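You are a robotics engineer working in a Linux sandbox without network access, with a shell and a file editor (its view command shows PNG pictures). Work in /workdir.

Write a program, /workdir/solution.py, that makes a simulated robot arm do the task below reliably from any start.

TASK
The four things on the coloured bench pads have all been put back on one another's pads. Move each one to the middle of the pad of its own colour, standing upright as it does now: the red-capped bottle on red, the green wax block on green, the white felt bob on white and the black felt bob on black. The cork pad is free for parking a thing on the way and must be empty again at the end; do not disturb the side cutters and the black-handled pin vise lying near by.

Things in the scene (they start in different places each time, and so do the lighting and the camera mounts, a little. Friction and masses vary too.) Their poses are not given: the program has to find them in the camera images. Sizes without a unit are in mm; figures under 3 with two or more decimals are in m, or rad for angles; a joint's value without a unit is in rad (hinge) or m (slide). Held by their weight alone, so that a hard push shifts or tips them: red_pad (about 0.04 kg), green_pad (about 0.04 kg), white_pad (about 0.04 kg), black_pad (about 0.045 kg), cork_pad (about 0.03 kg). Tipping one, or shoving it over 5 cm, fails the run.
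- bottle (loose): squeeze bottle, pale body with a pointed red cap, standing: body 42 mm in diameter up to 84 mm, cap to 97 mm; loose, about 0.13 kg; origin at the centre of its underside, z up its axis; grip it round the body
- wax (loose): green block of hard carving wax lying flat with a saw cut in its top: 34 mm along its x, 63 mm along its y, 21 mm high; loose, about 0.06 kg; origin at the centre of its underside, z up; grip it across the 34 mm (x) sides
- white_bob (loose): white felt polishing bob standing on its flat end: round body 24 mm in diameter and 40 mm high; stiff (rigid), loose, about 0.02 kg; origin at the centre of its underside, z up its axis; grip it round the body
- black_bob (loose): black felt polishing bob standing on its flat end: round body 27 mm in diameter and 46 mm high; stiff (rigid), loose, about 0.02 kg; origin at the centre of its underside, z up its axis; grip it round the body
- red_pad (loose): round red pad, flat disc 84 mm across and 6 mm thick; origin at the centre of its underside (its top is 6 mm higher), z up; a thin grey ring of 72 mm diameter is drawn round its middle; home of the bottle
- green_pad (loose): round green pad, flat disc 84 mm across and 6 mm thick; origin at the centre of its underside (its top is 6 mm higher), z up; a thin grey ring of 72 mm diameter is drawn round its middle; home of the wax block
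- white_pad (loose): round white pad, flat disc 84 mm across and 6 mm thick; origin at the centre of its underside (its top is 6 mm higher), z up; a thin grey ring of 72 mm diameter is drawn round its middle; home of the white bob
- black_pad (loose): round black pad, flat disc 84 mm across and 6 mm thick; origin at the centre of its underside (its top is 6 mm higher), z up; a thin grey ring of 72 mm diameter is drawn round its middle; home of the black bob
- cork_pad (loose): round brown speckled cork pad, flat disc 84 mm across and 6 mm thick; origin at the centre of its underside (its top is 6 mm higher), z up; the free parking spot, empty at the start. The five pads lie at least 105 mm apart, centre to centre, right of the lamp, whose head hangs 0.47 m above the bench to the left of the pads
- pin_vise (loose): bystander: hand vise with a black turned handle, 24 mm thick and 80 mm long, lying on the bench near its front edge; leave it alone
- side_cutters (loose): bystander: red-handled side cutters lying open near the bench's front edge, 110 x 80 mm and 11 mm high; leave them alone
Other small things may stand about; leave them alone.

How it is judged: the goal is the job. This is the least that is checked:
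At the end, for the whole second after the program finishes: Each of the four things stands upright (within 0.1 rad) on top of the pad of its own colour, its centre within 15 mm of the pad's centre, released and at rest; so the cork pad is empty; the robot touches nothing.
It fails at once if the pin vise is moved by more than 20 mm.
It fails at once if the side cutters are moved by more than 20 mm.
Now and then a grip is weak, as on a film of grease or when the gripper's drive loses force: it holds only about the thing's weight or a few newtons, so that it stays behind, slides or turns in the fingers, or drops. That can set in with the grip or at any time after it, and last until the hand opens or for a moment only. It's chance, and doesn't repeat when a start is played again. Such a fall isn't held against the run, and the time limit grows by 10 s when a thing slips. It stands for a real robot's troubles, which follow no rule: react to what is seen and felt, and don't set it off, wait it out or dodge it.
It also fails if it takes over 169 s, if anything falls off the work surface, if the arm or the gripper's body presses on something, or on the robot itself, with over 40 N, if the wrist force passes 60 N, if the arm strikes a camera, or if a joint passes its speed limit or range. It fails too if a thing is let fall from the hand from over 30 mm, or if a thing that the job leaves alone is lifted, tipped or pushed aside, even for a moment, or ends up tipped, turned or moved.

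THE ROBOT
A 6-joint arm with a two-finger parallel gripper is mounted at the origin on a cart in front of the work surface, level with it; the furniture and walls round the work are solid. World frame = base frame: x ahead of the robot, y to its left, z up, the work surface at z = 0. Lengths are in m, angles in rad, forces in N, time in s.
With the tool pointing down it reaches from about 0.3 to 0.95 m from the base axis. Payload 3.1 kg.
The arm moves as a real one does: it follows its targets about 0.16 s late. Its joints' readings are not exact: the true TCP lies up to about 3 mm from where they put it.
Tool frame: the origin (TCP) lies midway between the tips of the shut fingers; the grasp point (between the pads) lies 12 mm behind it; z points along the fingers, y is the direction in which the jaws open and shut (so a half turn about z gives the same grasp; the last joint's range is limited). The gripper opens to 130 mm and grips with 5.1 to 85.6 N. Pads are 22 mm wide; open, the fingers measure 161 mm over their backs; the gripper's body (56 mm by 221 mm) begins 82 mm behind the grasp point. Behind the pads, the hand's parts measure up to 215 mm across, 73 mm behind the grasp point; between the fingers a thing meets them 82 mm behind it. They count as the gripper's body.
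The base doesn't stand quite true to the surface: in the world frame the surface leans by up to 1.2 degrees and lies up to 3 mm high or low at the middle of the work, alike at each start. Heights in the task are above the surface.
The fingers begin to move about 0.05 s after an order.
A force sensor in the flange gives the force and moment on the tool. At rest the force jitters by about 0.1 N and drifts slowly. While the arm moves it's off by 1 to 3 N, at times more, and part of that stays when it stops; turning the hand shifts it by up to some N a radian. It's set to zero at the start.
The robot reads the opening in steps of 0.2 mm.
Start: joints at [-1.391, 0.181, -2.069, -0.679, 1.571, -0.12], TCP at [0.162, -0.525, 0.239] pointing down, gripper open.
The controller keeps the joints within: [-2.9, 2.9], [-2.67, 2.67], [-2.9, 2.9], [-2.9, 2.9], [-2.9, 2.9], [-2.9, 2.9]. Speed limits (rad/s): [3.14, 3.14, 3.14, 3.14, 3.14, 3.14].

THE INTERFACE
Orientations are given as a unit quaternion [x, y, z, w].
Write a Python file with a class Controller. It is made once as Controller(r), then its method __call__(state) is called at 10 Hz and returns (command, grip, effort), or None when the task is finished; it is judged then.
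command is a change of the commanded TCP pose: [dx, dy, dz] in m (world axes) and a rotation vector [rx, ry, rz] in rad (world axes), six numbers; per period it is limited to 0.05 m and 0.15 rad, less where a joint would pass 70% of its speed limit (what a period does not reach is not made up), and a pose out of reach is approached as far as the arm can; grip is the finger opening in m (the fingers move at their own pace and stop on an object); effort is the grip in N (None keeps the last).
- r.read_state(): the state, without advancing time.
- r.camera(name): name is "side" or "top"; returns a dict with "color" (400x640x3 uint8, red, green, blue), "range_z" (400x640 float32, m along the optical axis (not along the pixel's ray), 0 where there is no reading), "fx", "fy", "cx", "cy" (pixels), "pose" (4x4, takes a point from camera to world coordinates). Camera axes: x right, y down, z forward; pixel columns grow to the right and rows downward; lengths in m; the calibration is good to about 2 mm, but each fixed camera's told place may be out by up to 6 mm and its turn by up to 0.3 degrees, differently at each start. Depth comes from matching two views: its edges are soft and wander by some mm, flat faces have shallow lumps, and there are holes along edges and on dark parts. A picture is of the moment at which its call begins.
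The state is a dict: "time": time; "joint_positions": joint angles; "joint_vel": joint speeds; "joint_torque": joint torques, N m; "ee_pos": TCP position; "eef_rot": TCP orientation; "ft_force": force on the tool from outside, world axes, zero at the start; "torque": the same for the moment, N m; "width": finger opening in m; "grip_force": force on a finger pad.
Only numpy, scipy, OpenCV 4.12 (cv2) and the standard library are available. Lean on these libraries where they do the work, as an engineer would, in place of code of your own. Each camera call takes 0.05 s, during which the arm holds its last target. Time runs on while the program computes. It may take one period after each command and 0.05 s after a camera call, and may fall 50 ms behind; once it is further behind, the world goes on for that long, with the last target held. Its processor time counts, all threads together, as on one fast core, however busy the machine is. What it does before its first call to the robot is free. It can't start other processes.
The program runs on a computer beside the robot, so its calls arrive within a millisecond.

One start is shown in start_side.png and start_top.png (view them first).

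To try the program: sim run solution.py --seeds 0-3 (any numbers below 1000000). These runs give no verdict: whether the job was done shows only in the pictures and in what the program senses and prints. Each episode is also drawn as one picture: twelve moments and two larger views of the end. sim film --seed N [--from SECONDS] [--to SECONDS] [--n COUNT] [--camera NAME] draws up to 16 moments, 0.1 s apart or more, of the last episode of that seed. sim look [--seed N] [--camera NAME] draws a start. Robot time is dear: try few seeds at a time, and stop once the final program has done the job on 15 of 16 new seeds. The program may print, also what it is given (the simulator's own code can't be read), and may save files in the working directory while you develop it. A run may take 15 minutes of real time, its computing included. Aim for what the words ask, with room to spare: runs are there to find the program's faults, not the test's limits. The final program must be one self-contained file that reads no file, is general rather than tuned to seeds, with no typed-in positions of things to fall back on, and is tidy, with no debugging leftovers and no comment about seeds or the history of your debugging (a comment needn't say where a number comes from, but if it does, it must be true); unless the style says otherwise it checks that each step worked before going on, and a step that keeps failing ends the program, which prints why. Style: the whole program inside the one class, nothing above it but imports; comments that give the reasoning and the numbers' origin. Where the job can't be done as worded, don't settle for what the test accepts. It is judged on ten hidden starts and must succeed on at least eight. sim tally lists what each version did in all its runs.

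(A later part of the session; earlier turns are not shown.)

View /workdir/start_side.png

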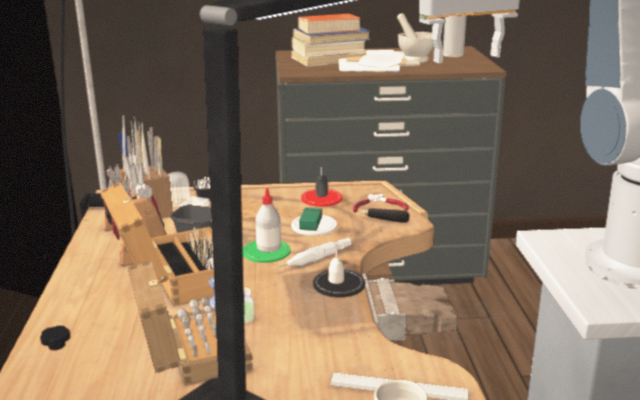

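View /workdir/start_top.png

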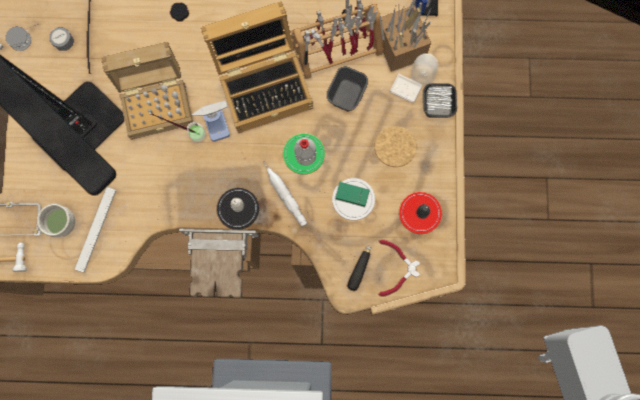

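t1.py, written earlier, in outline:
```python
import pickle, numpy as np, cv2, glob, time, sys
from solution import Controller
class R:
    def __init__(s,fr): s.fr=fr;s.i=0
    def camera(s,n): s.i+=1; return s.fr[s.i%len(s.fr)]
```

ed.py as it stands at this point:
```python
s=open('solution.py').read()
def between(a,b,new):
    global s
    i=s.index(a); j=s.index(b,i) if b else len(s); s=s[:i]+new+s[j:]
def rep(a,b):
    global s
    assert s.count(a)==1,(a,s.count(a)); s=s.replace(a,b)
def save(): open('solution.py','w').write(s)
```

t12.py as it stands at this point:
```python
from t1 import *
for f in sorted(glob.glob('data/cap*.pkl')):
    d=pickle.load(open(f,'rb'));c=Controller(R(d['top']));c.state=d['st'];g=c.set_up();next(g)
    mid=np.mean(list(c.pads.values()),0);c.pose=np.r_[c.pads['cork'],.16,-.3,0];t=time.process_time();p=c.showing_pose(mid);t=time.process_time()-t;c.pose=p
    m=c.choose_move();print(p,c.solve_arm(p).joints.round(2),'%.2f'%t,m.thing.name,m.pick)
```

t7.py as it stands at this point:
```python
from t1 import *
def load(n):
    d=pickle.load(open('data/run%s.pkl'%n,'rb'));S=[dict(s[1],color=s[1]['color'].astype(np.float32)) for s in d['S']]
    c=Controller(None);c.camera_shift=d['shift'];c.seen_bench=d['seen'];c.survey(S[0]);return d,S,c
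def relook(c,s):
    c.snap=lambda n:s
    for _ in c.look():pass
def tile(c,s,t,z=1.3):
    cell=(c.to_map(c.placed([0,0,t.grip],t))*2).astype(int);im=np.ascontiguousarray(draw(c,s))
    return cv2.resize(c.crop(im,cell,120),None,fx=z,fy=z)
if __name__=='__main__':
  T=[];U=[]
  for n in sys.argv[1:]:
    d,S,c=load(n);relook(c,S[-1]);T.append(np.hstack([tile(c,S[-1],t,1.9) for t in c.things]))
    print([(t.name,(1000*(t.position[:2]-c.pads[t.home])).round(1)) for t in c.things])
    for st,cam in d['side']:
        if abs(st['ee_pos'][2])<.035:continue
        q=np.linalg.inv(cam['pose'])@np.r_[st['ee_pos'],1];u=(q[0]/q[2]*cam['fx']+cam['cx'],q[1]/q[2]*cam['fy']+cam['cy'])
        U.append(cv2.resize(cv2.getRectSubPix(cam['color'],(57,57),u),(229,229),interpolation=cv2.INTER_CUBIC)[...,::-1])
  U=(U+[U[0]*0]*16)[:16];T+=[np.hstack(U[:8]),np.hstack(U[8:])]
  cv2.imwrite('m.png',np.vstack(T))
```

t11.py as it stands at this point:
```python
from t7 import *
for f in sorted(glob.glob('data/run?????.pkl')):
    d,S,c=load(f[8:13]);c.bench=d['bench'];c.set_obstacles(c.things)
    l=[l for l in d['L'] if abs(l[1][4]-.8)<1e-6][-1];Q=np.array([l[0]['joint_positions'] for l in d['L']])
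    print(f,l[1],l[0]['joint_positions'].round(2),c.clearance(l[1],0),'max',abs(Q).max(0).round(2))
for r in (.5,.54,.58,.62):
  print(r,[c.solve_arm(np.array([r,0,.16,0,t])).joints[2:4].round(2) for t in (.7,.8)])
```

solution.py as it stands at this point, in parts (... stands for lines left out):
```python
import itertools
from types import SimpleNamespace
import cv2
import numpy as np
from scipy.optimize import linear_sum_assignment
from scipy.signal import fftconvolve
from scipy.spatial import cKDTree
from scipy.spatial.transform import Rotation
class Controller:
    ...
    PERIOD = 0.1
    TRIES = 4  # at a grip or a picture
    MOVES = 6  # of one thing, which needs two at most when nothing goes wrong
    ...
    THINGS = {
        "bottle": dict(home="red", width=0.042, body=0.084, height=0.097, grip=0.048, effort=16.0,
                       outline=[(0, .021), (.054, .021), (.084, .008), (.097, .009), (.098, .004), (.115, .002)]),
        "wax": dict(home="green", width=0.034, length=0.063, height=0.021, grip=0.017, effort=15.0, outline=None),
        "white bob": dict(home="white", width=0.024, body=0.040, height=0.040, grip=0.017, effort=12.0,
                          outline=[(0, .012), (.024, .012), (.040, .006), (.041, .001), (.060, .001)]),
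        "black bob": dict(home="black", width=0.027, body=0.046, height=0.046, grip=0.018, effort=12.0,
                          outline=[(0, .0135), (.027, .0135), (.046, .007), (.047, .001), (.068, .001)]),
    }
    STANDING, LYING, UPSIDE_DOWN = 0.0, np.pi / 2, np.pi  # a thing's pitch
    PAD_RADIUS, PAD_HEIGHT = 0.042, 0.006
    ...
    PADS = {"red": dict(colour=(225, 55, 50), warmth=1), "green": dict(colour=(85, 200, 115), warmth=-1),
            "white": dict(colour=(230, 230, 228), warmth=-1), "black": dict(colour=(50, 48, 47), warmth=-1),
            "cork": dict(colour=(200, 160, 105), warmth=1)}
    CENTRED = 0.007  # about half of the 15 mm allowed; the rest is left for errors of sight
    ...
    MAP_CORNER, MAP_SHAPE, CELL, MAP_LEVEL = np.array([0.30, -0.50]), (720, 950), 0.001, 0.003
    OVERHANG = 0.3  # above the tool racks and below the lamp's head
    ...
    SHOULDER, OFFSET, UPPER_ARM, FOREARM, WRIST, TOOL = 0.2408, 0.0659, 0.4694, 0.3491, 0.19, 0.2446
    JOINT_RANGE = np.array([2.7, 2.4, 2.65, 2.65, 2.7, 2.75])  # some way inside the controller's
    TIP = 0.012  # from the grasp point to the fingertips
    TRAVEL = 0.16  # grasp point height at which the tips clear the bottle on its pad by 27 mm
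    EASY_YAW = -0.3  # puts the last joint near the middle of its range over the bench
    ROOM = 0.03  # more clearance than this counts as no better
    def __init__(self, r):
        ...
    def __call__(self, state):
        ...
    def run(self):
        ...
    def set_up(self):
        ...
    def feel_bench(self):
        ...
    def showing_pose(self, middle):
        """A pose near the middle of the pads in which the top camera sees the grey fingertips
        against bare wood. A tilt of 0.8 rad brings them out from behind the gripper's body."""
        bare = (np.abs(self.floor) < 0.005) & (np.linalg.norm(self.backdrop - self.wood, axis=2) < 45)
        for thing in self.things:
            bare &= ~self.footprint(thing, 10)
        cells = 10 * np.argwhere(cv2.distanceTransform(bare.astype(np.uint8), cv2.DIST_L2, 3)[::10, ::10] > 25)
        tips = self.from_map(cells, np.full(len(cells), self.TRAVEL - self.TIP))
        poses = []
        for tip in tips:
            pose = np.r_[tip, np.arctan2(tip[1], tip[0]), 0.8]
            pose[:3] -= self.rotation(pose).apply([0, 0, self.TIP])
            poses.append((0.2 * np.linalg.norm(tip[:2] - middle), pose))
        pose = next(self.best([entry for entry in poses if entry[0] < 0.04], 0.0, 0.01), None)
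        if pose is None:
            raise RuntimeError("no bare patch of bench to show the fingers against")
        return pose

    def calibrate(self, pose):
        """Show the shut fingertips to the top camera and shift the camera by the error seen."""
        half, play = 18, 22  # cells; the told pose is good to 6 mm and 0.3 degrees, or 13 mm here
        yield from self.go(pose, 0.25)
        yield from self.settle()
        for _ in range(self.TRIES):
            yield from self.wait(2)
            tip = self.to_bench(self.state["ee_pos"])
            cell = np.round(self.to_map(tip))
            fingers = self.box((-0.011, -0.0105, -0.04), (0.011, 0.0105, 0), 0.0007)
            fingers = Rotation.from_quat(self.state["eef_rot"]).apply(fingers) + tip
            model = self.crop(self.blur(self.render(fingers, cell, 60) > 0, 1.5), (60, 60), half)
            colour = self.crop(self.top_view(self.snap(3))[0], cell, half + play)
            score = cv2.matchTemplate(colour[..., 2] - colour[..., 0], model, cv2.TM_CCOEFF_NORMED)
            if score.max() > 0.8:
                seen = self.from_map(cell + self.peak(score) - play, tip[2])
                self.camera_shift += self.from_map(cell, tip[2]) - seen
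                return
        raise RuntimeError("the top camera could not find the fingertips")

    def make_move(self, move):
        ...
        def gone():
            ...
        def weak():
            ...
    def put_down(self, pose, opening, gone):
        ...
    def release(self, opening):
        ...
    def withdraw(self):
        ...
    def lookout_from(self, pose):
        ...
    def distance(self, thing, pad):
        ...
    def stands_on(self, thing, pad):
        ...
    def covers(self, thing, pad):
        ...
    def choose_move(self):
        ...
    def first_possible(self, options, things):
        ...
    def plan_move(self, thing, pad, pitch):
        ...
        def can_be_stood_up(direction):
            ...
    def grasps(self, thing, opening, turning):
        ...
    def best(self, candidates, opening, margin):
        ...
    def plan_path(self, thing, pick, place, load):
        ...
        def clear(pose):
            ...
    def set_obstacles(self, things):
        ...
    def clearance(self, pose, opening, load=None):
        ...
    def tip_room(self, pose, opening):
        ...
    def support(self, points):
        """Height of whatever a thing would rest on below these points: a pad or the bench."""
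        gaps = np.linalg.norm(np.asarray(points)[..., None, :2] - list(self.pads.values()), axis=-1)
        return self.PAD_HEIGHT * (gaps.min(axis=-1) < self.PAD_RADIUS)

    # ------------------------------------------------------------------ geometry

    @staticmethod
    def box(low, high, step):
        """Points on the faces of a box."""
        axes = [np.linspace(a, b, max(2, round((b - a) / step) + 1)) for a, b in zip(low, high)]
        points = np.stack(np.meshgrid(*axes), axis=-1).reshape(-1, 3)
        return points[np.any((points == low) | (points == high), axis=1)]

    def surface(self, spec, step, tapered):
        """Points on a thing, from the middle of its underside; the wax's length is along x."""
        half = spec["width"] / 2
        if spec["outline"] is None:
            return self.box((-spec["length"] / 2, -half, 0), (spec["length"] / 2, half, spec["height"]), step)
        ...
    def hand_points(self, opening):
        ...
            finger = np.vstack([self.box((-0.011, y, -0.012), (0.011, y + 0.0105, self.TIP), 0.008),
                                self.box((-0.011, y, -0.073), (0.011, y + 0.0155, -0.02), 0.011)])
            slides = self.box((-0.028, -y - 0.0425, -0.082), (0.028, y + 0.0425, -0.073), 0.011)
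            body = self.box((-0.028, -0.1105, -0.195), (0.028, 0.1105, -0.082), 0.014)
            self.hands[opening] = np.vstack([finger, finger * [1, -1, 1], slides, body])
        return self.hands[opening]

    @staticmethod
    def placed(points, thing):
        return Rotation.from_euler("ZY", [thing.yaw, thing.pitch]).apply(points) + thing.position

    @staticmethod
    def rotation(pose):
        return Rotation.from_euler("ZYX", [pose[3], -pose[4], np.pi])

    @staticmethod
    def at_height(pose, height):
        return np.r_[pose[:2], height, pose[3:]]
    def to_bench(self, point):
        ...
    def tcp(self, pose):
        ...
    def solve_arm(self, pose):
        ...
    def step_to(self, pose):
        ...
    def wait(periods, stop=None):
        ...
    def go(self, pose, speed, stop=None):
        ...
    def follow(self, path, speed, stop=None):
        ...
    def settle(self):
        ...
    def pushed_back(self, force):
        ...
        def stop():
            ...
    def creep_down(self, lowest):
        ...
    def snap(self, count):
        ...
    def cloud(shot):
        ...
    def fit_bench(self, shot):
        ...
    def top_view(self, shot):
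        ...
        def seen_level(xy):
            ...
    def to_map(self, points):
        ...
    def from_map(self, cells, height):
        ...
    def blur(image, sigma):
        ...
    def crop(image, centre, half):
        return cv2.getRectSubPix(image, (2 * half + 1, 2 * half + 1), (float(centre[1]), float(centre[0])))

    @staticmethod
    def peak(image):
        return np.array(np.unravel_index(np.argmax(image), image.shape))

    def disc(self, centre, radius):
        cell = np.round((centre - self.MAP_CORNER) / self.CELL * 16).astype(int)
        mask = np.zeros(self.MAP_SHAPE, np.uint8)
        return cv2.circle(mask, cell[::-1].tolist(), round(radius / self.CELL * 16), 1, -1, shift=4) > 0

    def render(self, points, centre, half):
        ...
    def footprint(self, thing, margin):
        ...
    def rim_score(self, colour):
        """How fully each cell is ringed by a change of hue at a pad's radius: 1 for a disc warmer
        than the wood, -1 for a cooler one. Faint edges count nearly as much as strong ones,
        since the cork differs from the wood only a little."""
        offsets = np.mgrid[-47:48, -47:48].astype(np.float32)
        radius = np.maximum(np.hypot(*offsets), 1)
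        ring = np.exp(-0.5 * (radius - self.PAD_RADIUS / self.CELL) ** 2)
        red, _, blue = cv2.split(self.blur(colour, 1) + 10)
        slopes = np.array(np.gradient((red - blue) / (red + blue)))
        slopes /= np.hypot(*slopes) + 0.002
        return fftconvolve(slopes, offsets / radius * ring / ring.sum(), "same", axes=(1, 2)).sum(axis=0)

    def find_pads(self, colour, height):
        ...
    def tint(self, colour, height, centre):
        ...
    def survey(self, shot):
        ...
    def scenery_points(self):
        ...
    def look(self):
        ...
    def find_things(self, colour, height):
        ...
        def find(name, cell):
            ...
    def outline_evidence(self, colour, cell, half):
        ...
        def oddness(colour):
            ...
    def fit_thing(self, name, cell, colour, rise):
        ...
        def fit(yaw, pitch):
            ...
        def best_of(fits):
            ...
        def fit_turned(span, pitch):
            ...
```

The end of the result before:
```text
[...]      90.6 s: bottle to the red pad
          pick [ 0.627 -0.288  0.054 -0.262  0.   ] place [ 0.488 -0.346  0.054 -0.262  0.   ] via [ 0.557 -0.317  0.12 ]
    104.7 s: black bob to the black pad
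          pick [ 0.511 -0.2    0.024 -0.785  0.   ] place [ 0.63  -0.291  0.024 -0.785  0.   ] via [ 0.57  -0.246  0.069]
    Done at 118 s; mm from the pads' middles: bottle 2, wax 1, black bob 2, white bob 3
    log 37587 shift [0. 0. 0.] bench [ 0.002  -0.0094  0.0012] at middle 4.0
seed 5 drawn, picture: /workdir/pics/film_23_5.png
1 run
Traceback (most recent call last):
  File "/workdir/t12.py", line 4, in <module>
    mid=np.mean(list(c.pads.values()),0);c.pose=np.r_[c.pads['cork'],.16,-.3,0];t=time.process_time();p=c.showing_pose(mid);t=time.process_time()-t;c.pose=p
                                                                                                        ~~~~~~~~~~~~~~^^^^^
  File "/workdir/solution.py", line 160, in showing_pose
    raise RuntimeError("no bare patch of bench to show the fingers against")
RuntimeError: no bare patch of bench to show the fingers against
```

```bash
cd /workdir; cat > t13.py <<'E'
from t1 import *
T=[]
for k in range(12):
    d=pickle.load(open('data/cap%02d.pkl'%k,'rb'));c=Controller(R(d['top']));c.state=d['st'];g=c.set_up();next(g)
    bare = (np.abs(c.floor) < 0.005) & (np.linalg.norm(c.backdrop - c.wood, axis=2) < 45)
    for t in c.things: bare&=~c.footprint(t,10)
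    D=cv2.distanceTransform(bare.astype(np.uint8), cv2.DIST_L2, 3);im=np.clip(c.backdrop,0,255).astype(np.uint8)[...,::-1].copy();im[~bare]//=3;im[D>25]=(255,200,0)
    for i in range(200,480,10):
        for j in range(80,600,10):
            tip=c.from_map(np.array([i,j]),.148);p=np.r_[tip,np.arctan2(tip[1],tip[0]),.8];p[:3]-=c.rotation(p).apply([0,0,.012])
            if k<2 and c.clearance(p,0.)>.01: cv2.circle(im,(j,i),1,(0,0,255),-1)
    T.append(im[100:480,60:560])
cv2.imwrite('m.png',np.vstack([np.hstack(T[i:i+4]) for i in range(0,12,4)]))
E
python3 t13.py
```

View /workdir/m.png

View /workdir/pics/film_23_5.png

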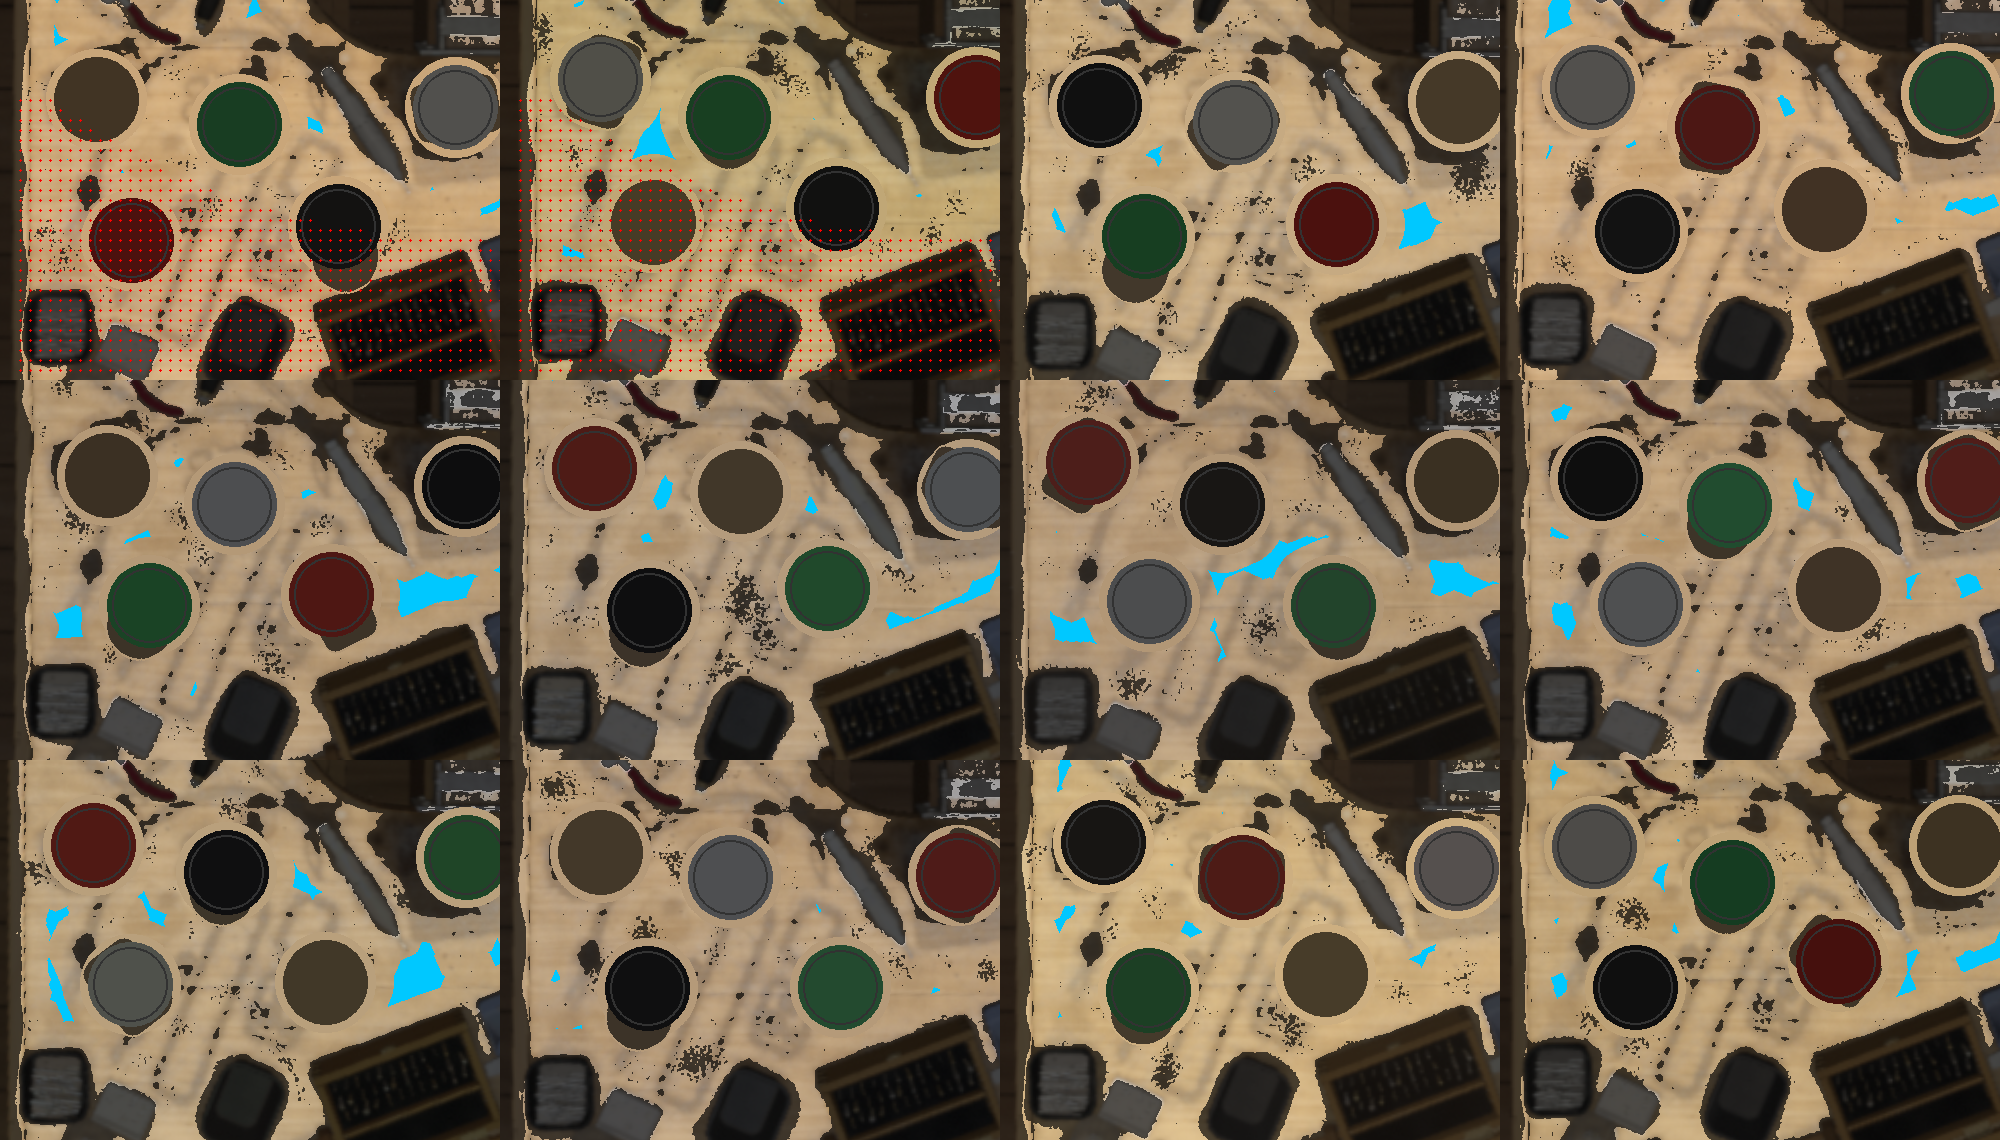

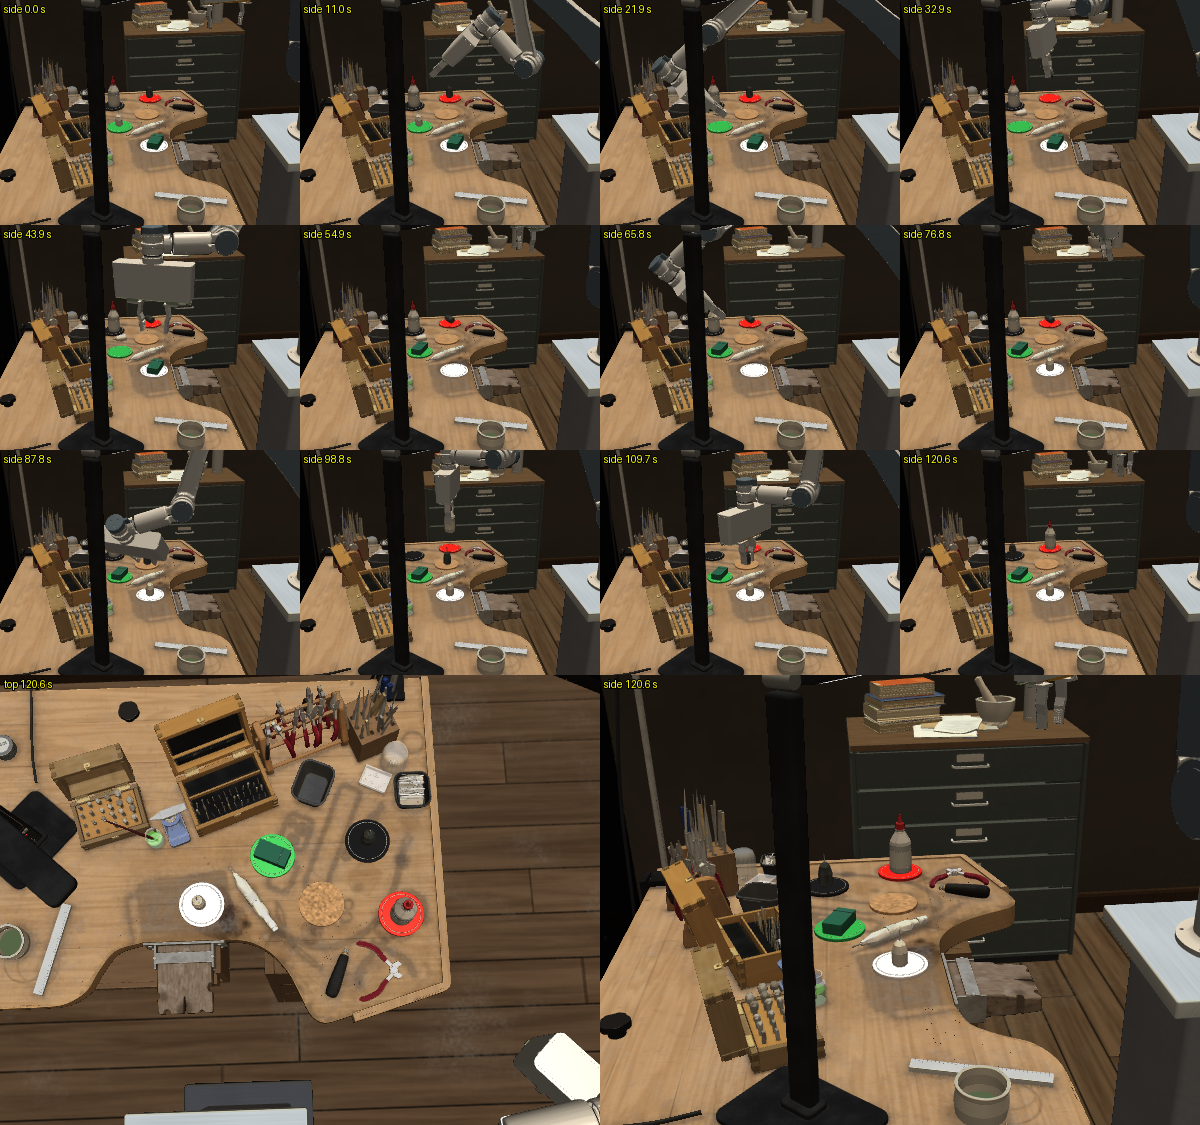

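```bash
cd /workdir; cat > ed12.py <<'E'
from ed import *
rep('''        against bare wood. A tilt''','''        against a warm colour. A tilt''')
rep('''        bare = (np.abs(self.floor) < 0.005) & (np.linalg.norm(self.backdrop - self.wood, axis=2) < 45)
        for thing in self.things:
            bare &= ~self.footprint(thing, 10)
        cells = 10 * np.argwhere(cv2.distanceTransform(bare.astype(np.uint8), cv2.DIST_L2, 3)[::10, ::10] > 25)
''','''        warm = self.blur(self.warmth(self.backdrop), 3) > 0.5 * self.warmth(self.wood)
        for thing in self.things:
            warm &= ~self.footprint(thing, 5)
        cells = 15 * np.argwhere(cv2.distanceTransform(warm.astype(np.uint8), cv2.DIST_L2, 3)[::15, ::15] > 30)
''')
rep('''            poses.append((0.2 * np.linalg.norm(tip[:2] - middle), pose))
        pose = next(self.best([entry for entry in poses if entry[0] < 0.04], 0.0, 0.01), None)
''','''            distance = np.linalg.norm(tip[:2] - middle)
            if distance < 0.2:
                poses.append((0.2 * distance, pose))
        pose = next(self.best(poses, 0.0, 0.01), None)
''')
rep("no bare patch of bench to show","no clear patch of bench to show")
rep('''            score = cv2.matchTemplate(colour[..., 2] - colour[..., 0], model, cv2.TM_CCOEFF_NORMED)
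''','''            greyness = -np.minimum(self.warmth(colour), self.warmth(self.wood))
            score = cv2.matchTemplate(greyness, model, cv2.TM_CCOEFF_NORMED)
''')
rep('''        red, _, blue = cv2.split(self.blur(colour, 1) + 10)
        slopes = np.array(np.gradient((red - blue) / (red + blue)))
''','''        slopes = np.array(np.gradient(self.warmth(self.blur(colour, 1))))
''')
rep('''    def disc(self, centre''','''    @staticmethod
    def warmth(colour):
        """Red against blue, whatever the brightness; the 20 keeps noise in the darks small."""
        return (colour[..., 0] - colour[..., 2]) / (colour[..., 0] + colour[..., 2] + 20)

    def disc(self, centre''')
save()
E
python3 ed12.py; python3 t12.py
cat > t14.py <<'E'
from t7 import *
T=[]
for f in sorted(glob.glob('data/run?????.pkl')):
    d=pickle.load(open(f,'rb'));S=[dict(s[1],color=s[1]['color'].astype(np.float32)) for s in d['S']]
    c=Controller(None);c.seen_bench=d['seen'];c.survey(S[0]);c.bench=d['bench'];c.state=[l[0] for l in d['L'] if l[0]['time']==d['S'][1][0]][0]
    c.go=lambda*a:iter(());c.settle=lambda:iter(());c.snap=lambda n:S[1]
    mt=cv2.matchTemplate;sc=[]
    def spy(a,b,m): r=mt(a,b,m);sc.append((r.max(),a));return r
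    cv2.matchTemplate=spy;list(c.calibrate(None));cv2.matchTemplate=mt
    print(f,'%.2f'%sc[0][0],c.camera_shift*1000,d['shift']*1000);T.append(cv2.resize(cv2.normalize(sc[0][1],None,0,255,cv2.NORM_MINMAX),None,fx=3,fy=3))
cv2.imwrite('m.png',np.hstack(T))
E
python3 t14.py
```

```text
[ 0.5551 -0.1897  0.1564 -0.3292  0.8   ] [-0.49  0.94 -2.49 -2.65  1.68 -0.11] 0.25 wax [ 0.5053  0.0137  0.023  -1.3963  0.    ]
[ 0.5552 -0.1909  0.1564 -0.3311  0.8   ] [-0.49  0.94 -2.48 -2.65  1.68 -0.11] 0.28 wax [ 0.4787 -0.3341  0.023  -0.2967  0.    ]
[ 0.5546 -0.1918  0.1564 -0.3329  0.8   ] [-0.49  0.94 -2.49 -2.65  1.68 -0.11] 0.21 wax [ 0.5219 -0.206   0.023  -0.9425  0.    ]
[ 0.5561 -0.1918  0.1564 -0.3321  0.8   ] [-0.49  0.94 -2.48 -2.64  1.68 -0.11] 0.24 wax [ 0.525  -0.2268  0.023  -0.192   0.    ]
[ 0.5555 -0.191   0.1564 -0.3311  0.8   ] [-0.49  0.94 -2.48 -2.64  1.68 -0.11] 0.20 wax [ 0.6178 -0.1045  0.023   0.4538  0.    ]
[ 0.5535 -0.2043  0.1564 -0.3536  0.8   ] [-0.51  0.93 -2.48 -2.63  1.68 -0.11] 0.19 wax [0.504  0.0263 0.023  1.1519 0.    ]
[ 0.5541 -0.193   0.1564 -0.3351  0.8   ] [-0.49  0.94 -2.49 -2.65  1.68 -0.11] 0.21 wax [ 0.4825 -0.3541  0.023  -0.5411  0.    ]
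[ 0.555  -0.1897  0.1564 -0.3293  0.8   ] [-0.49  0.94 -2.49 -2.65  1.68 -0.11] 0.22 wax [0.4993 0.0245 0.023  0.4014 0.    ]
[ 0.5531 -0.2035  0.1564 -0.3526  0.8   ] [-0.51  0.94 -2.48 -2.64  1.68 -0.11] 0.23 wax [ 0.6222 -0.3104  0.023   0.6458  0.    ]
[ 0.5663 -0.1784  0.1564 -0.3053  0.8   ] [-0.46  0.93 -2.47 -2.62  1.68 -0.11] 0.20 wax [ 0.5119  0.0195  0.023  -0.4538  0.    ]
[ 0.5547 -0.1915  0.1564 -0.3324  0.8   ] [-0.49  0.94 -2.49 -2.65  1.68 -0.11] 0.28 wax [ 0.5131 -0.1983  0.023  -1.6406  0.    ]
[ 0.5528 -0.2044  0.1564 -0.3541  0.8   ] [-0.51  0.94 -2.48 -2.64  1.68 -0.11] 0.19 wax [ 0.5965 -0.1057  0.023   0.8901  0.    ]
data/run14469.pkl 0.98 [ 1.7804 -0.8902  0.    ] [ 1.7804 -0.8902  0.    ]
data/run37587.pkl 0.97 [ 0.8934 -0.8934  0.    ] [0. 0. 0.]
data/run43339.pkl 0.96 [ 0.     -0.8883  0.    ] [ 0.     -0.8883  0.    ]
data/run64763.pkl 0.98 [-4.4459 -2.6676  0.    ] [-4.4459 -1.7784  0.    ]
data/run64771.pkl 0.98 [ 5.309  -7.9636  0.    ] [ 5.309  -7.9636  0.    ]
data/run64780.pkl 0.98 [0.     3.5593 0.    ] [0.     3.5593 0.    ]
data/run81524.pkl 0.98 [ 4.4181 -4.4181  0.    ] [ 4.4181 -4.4181  0.    ]
[ WARN:0@12.538] global loadsave.cpp:1063 imwrite_ Unsupported depth image for selected encoder is fallbacked to CV_8U.
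```

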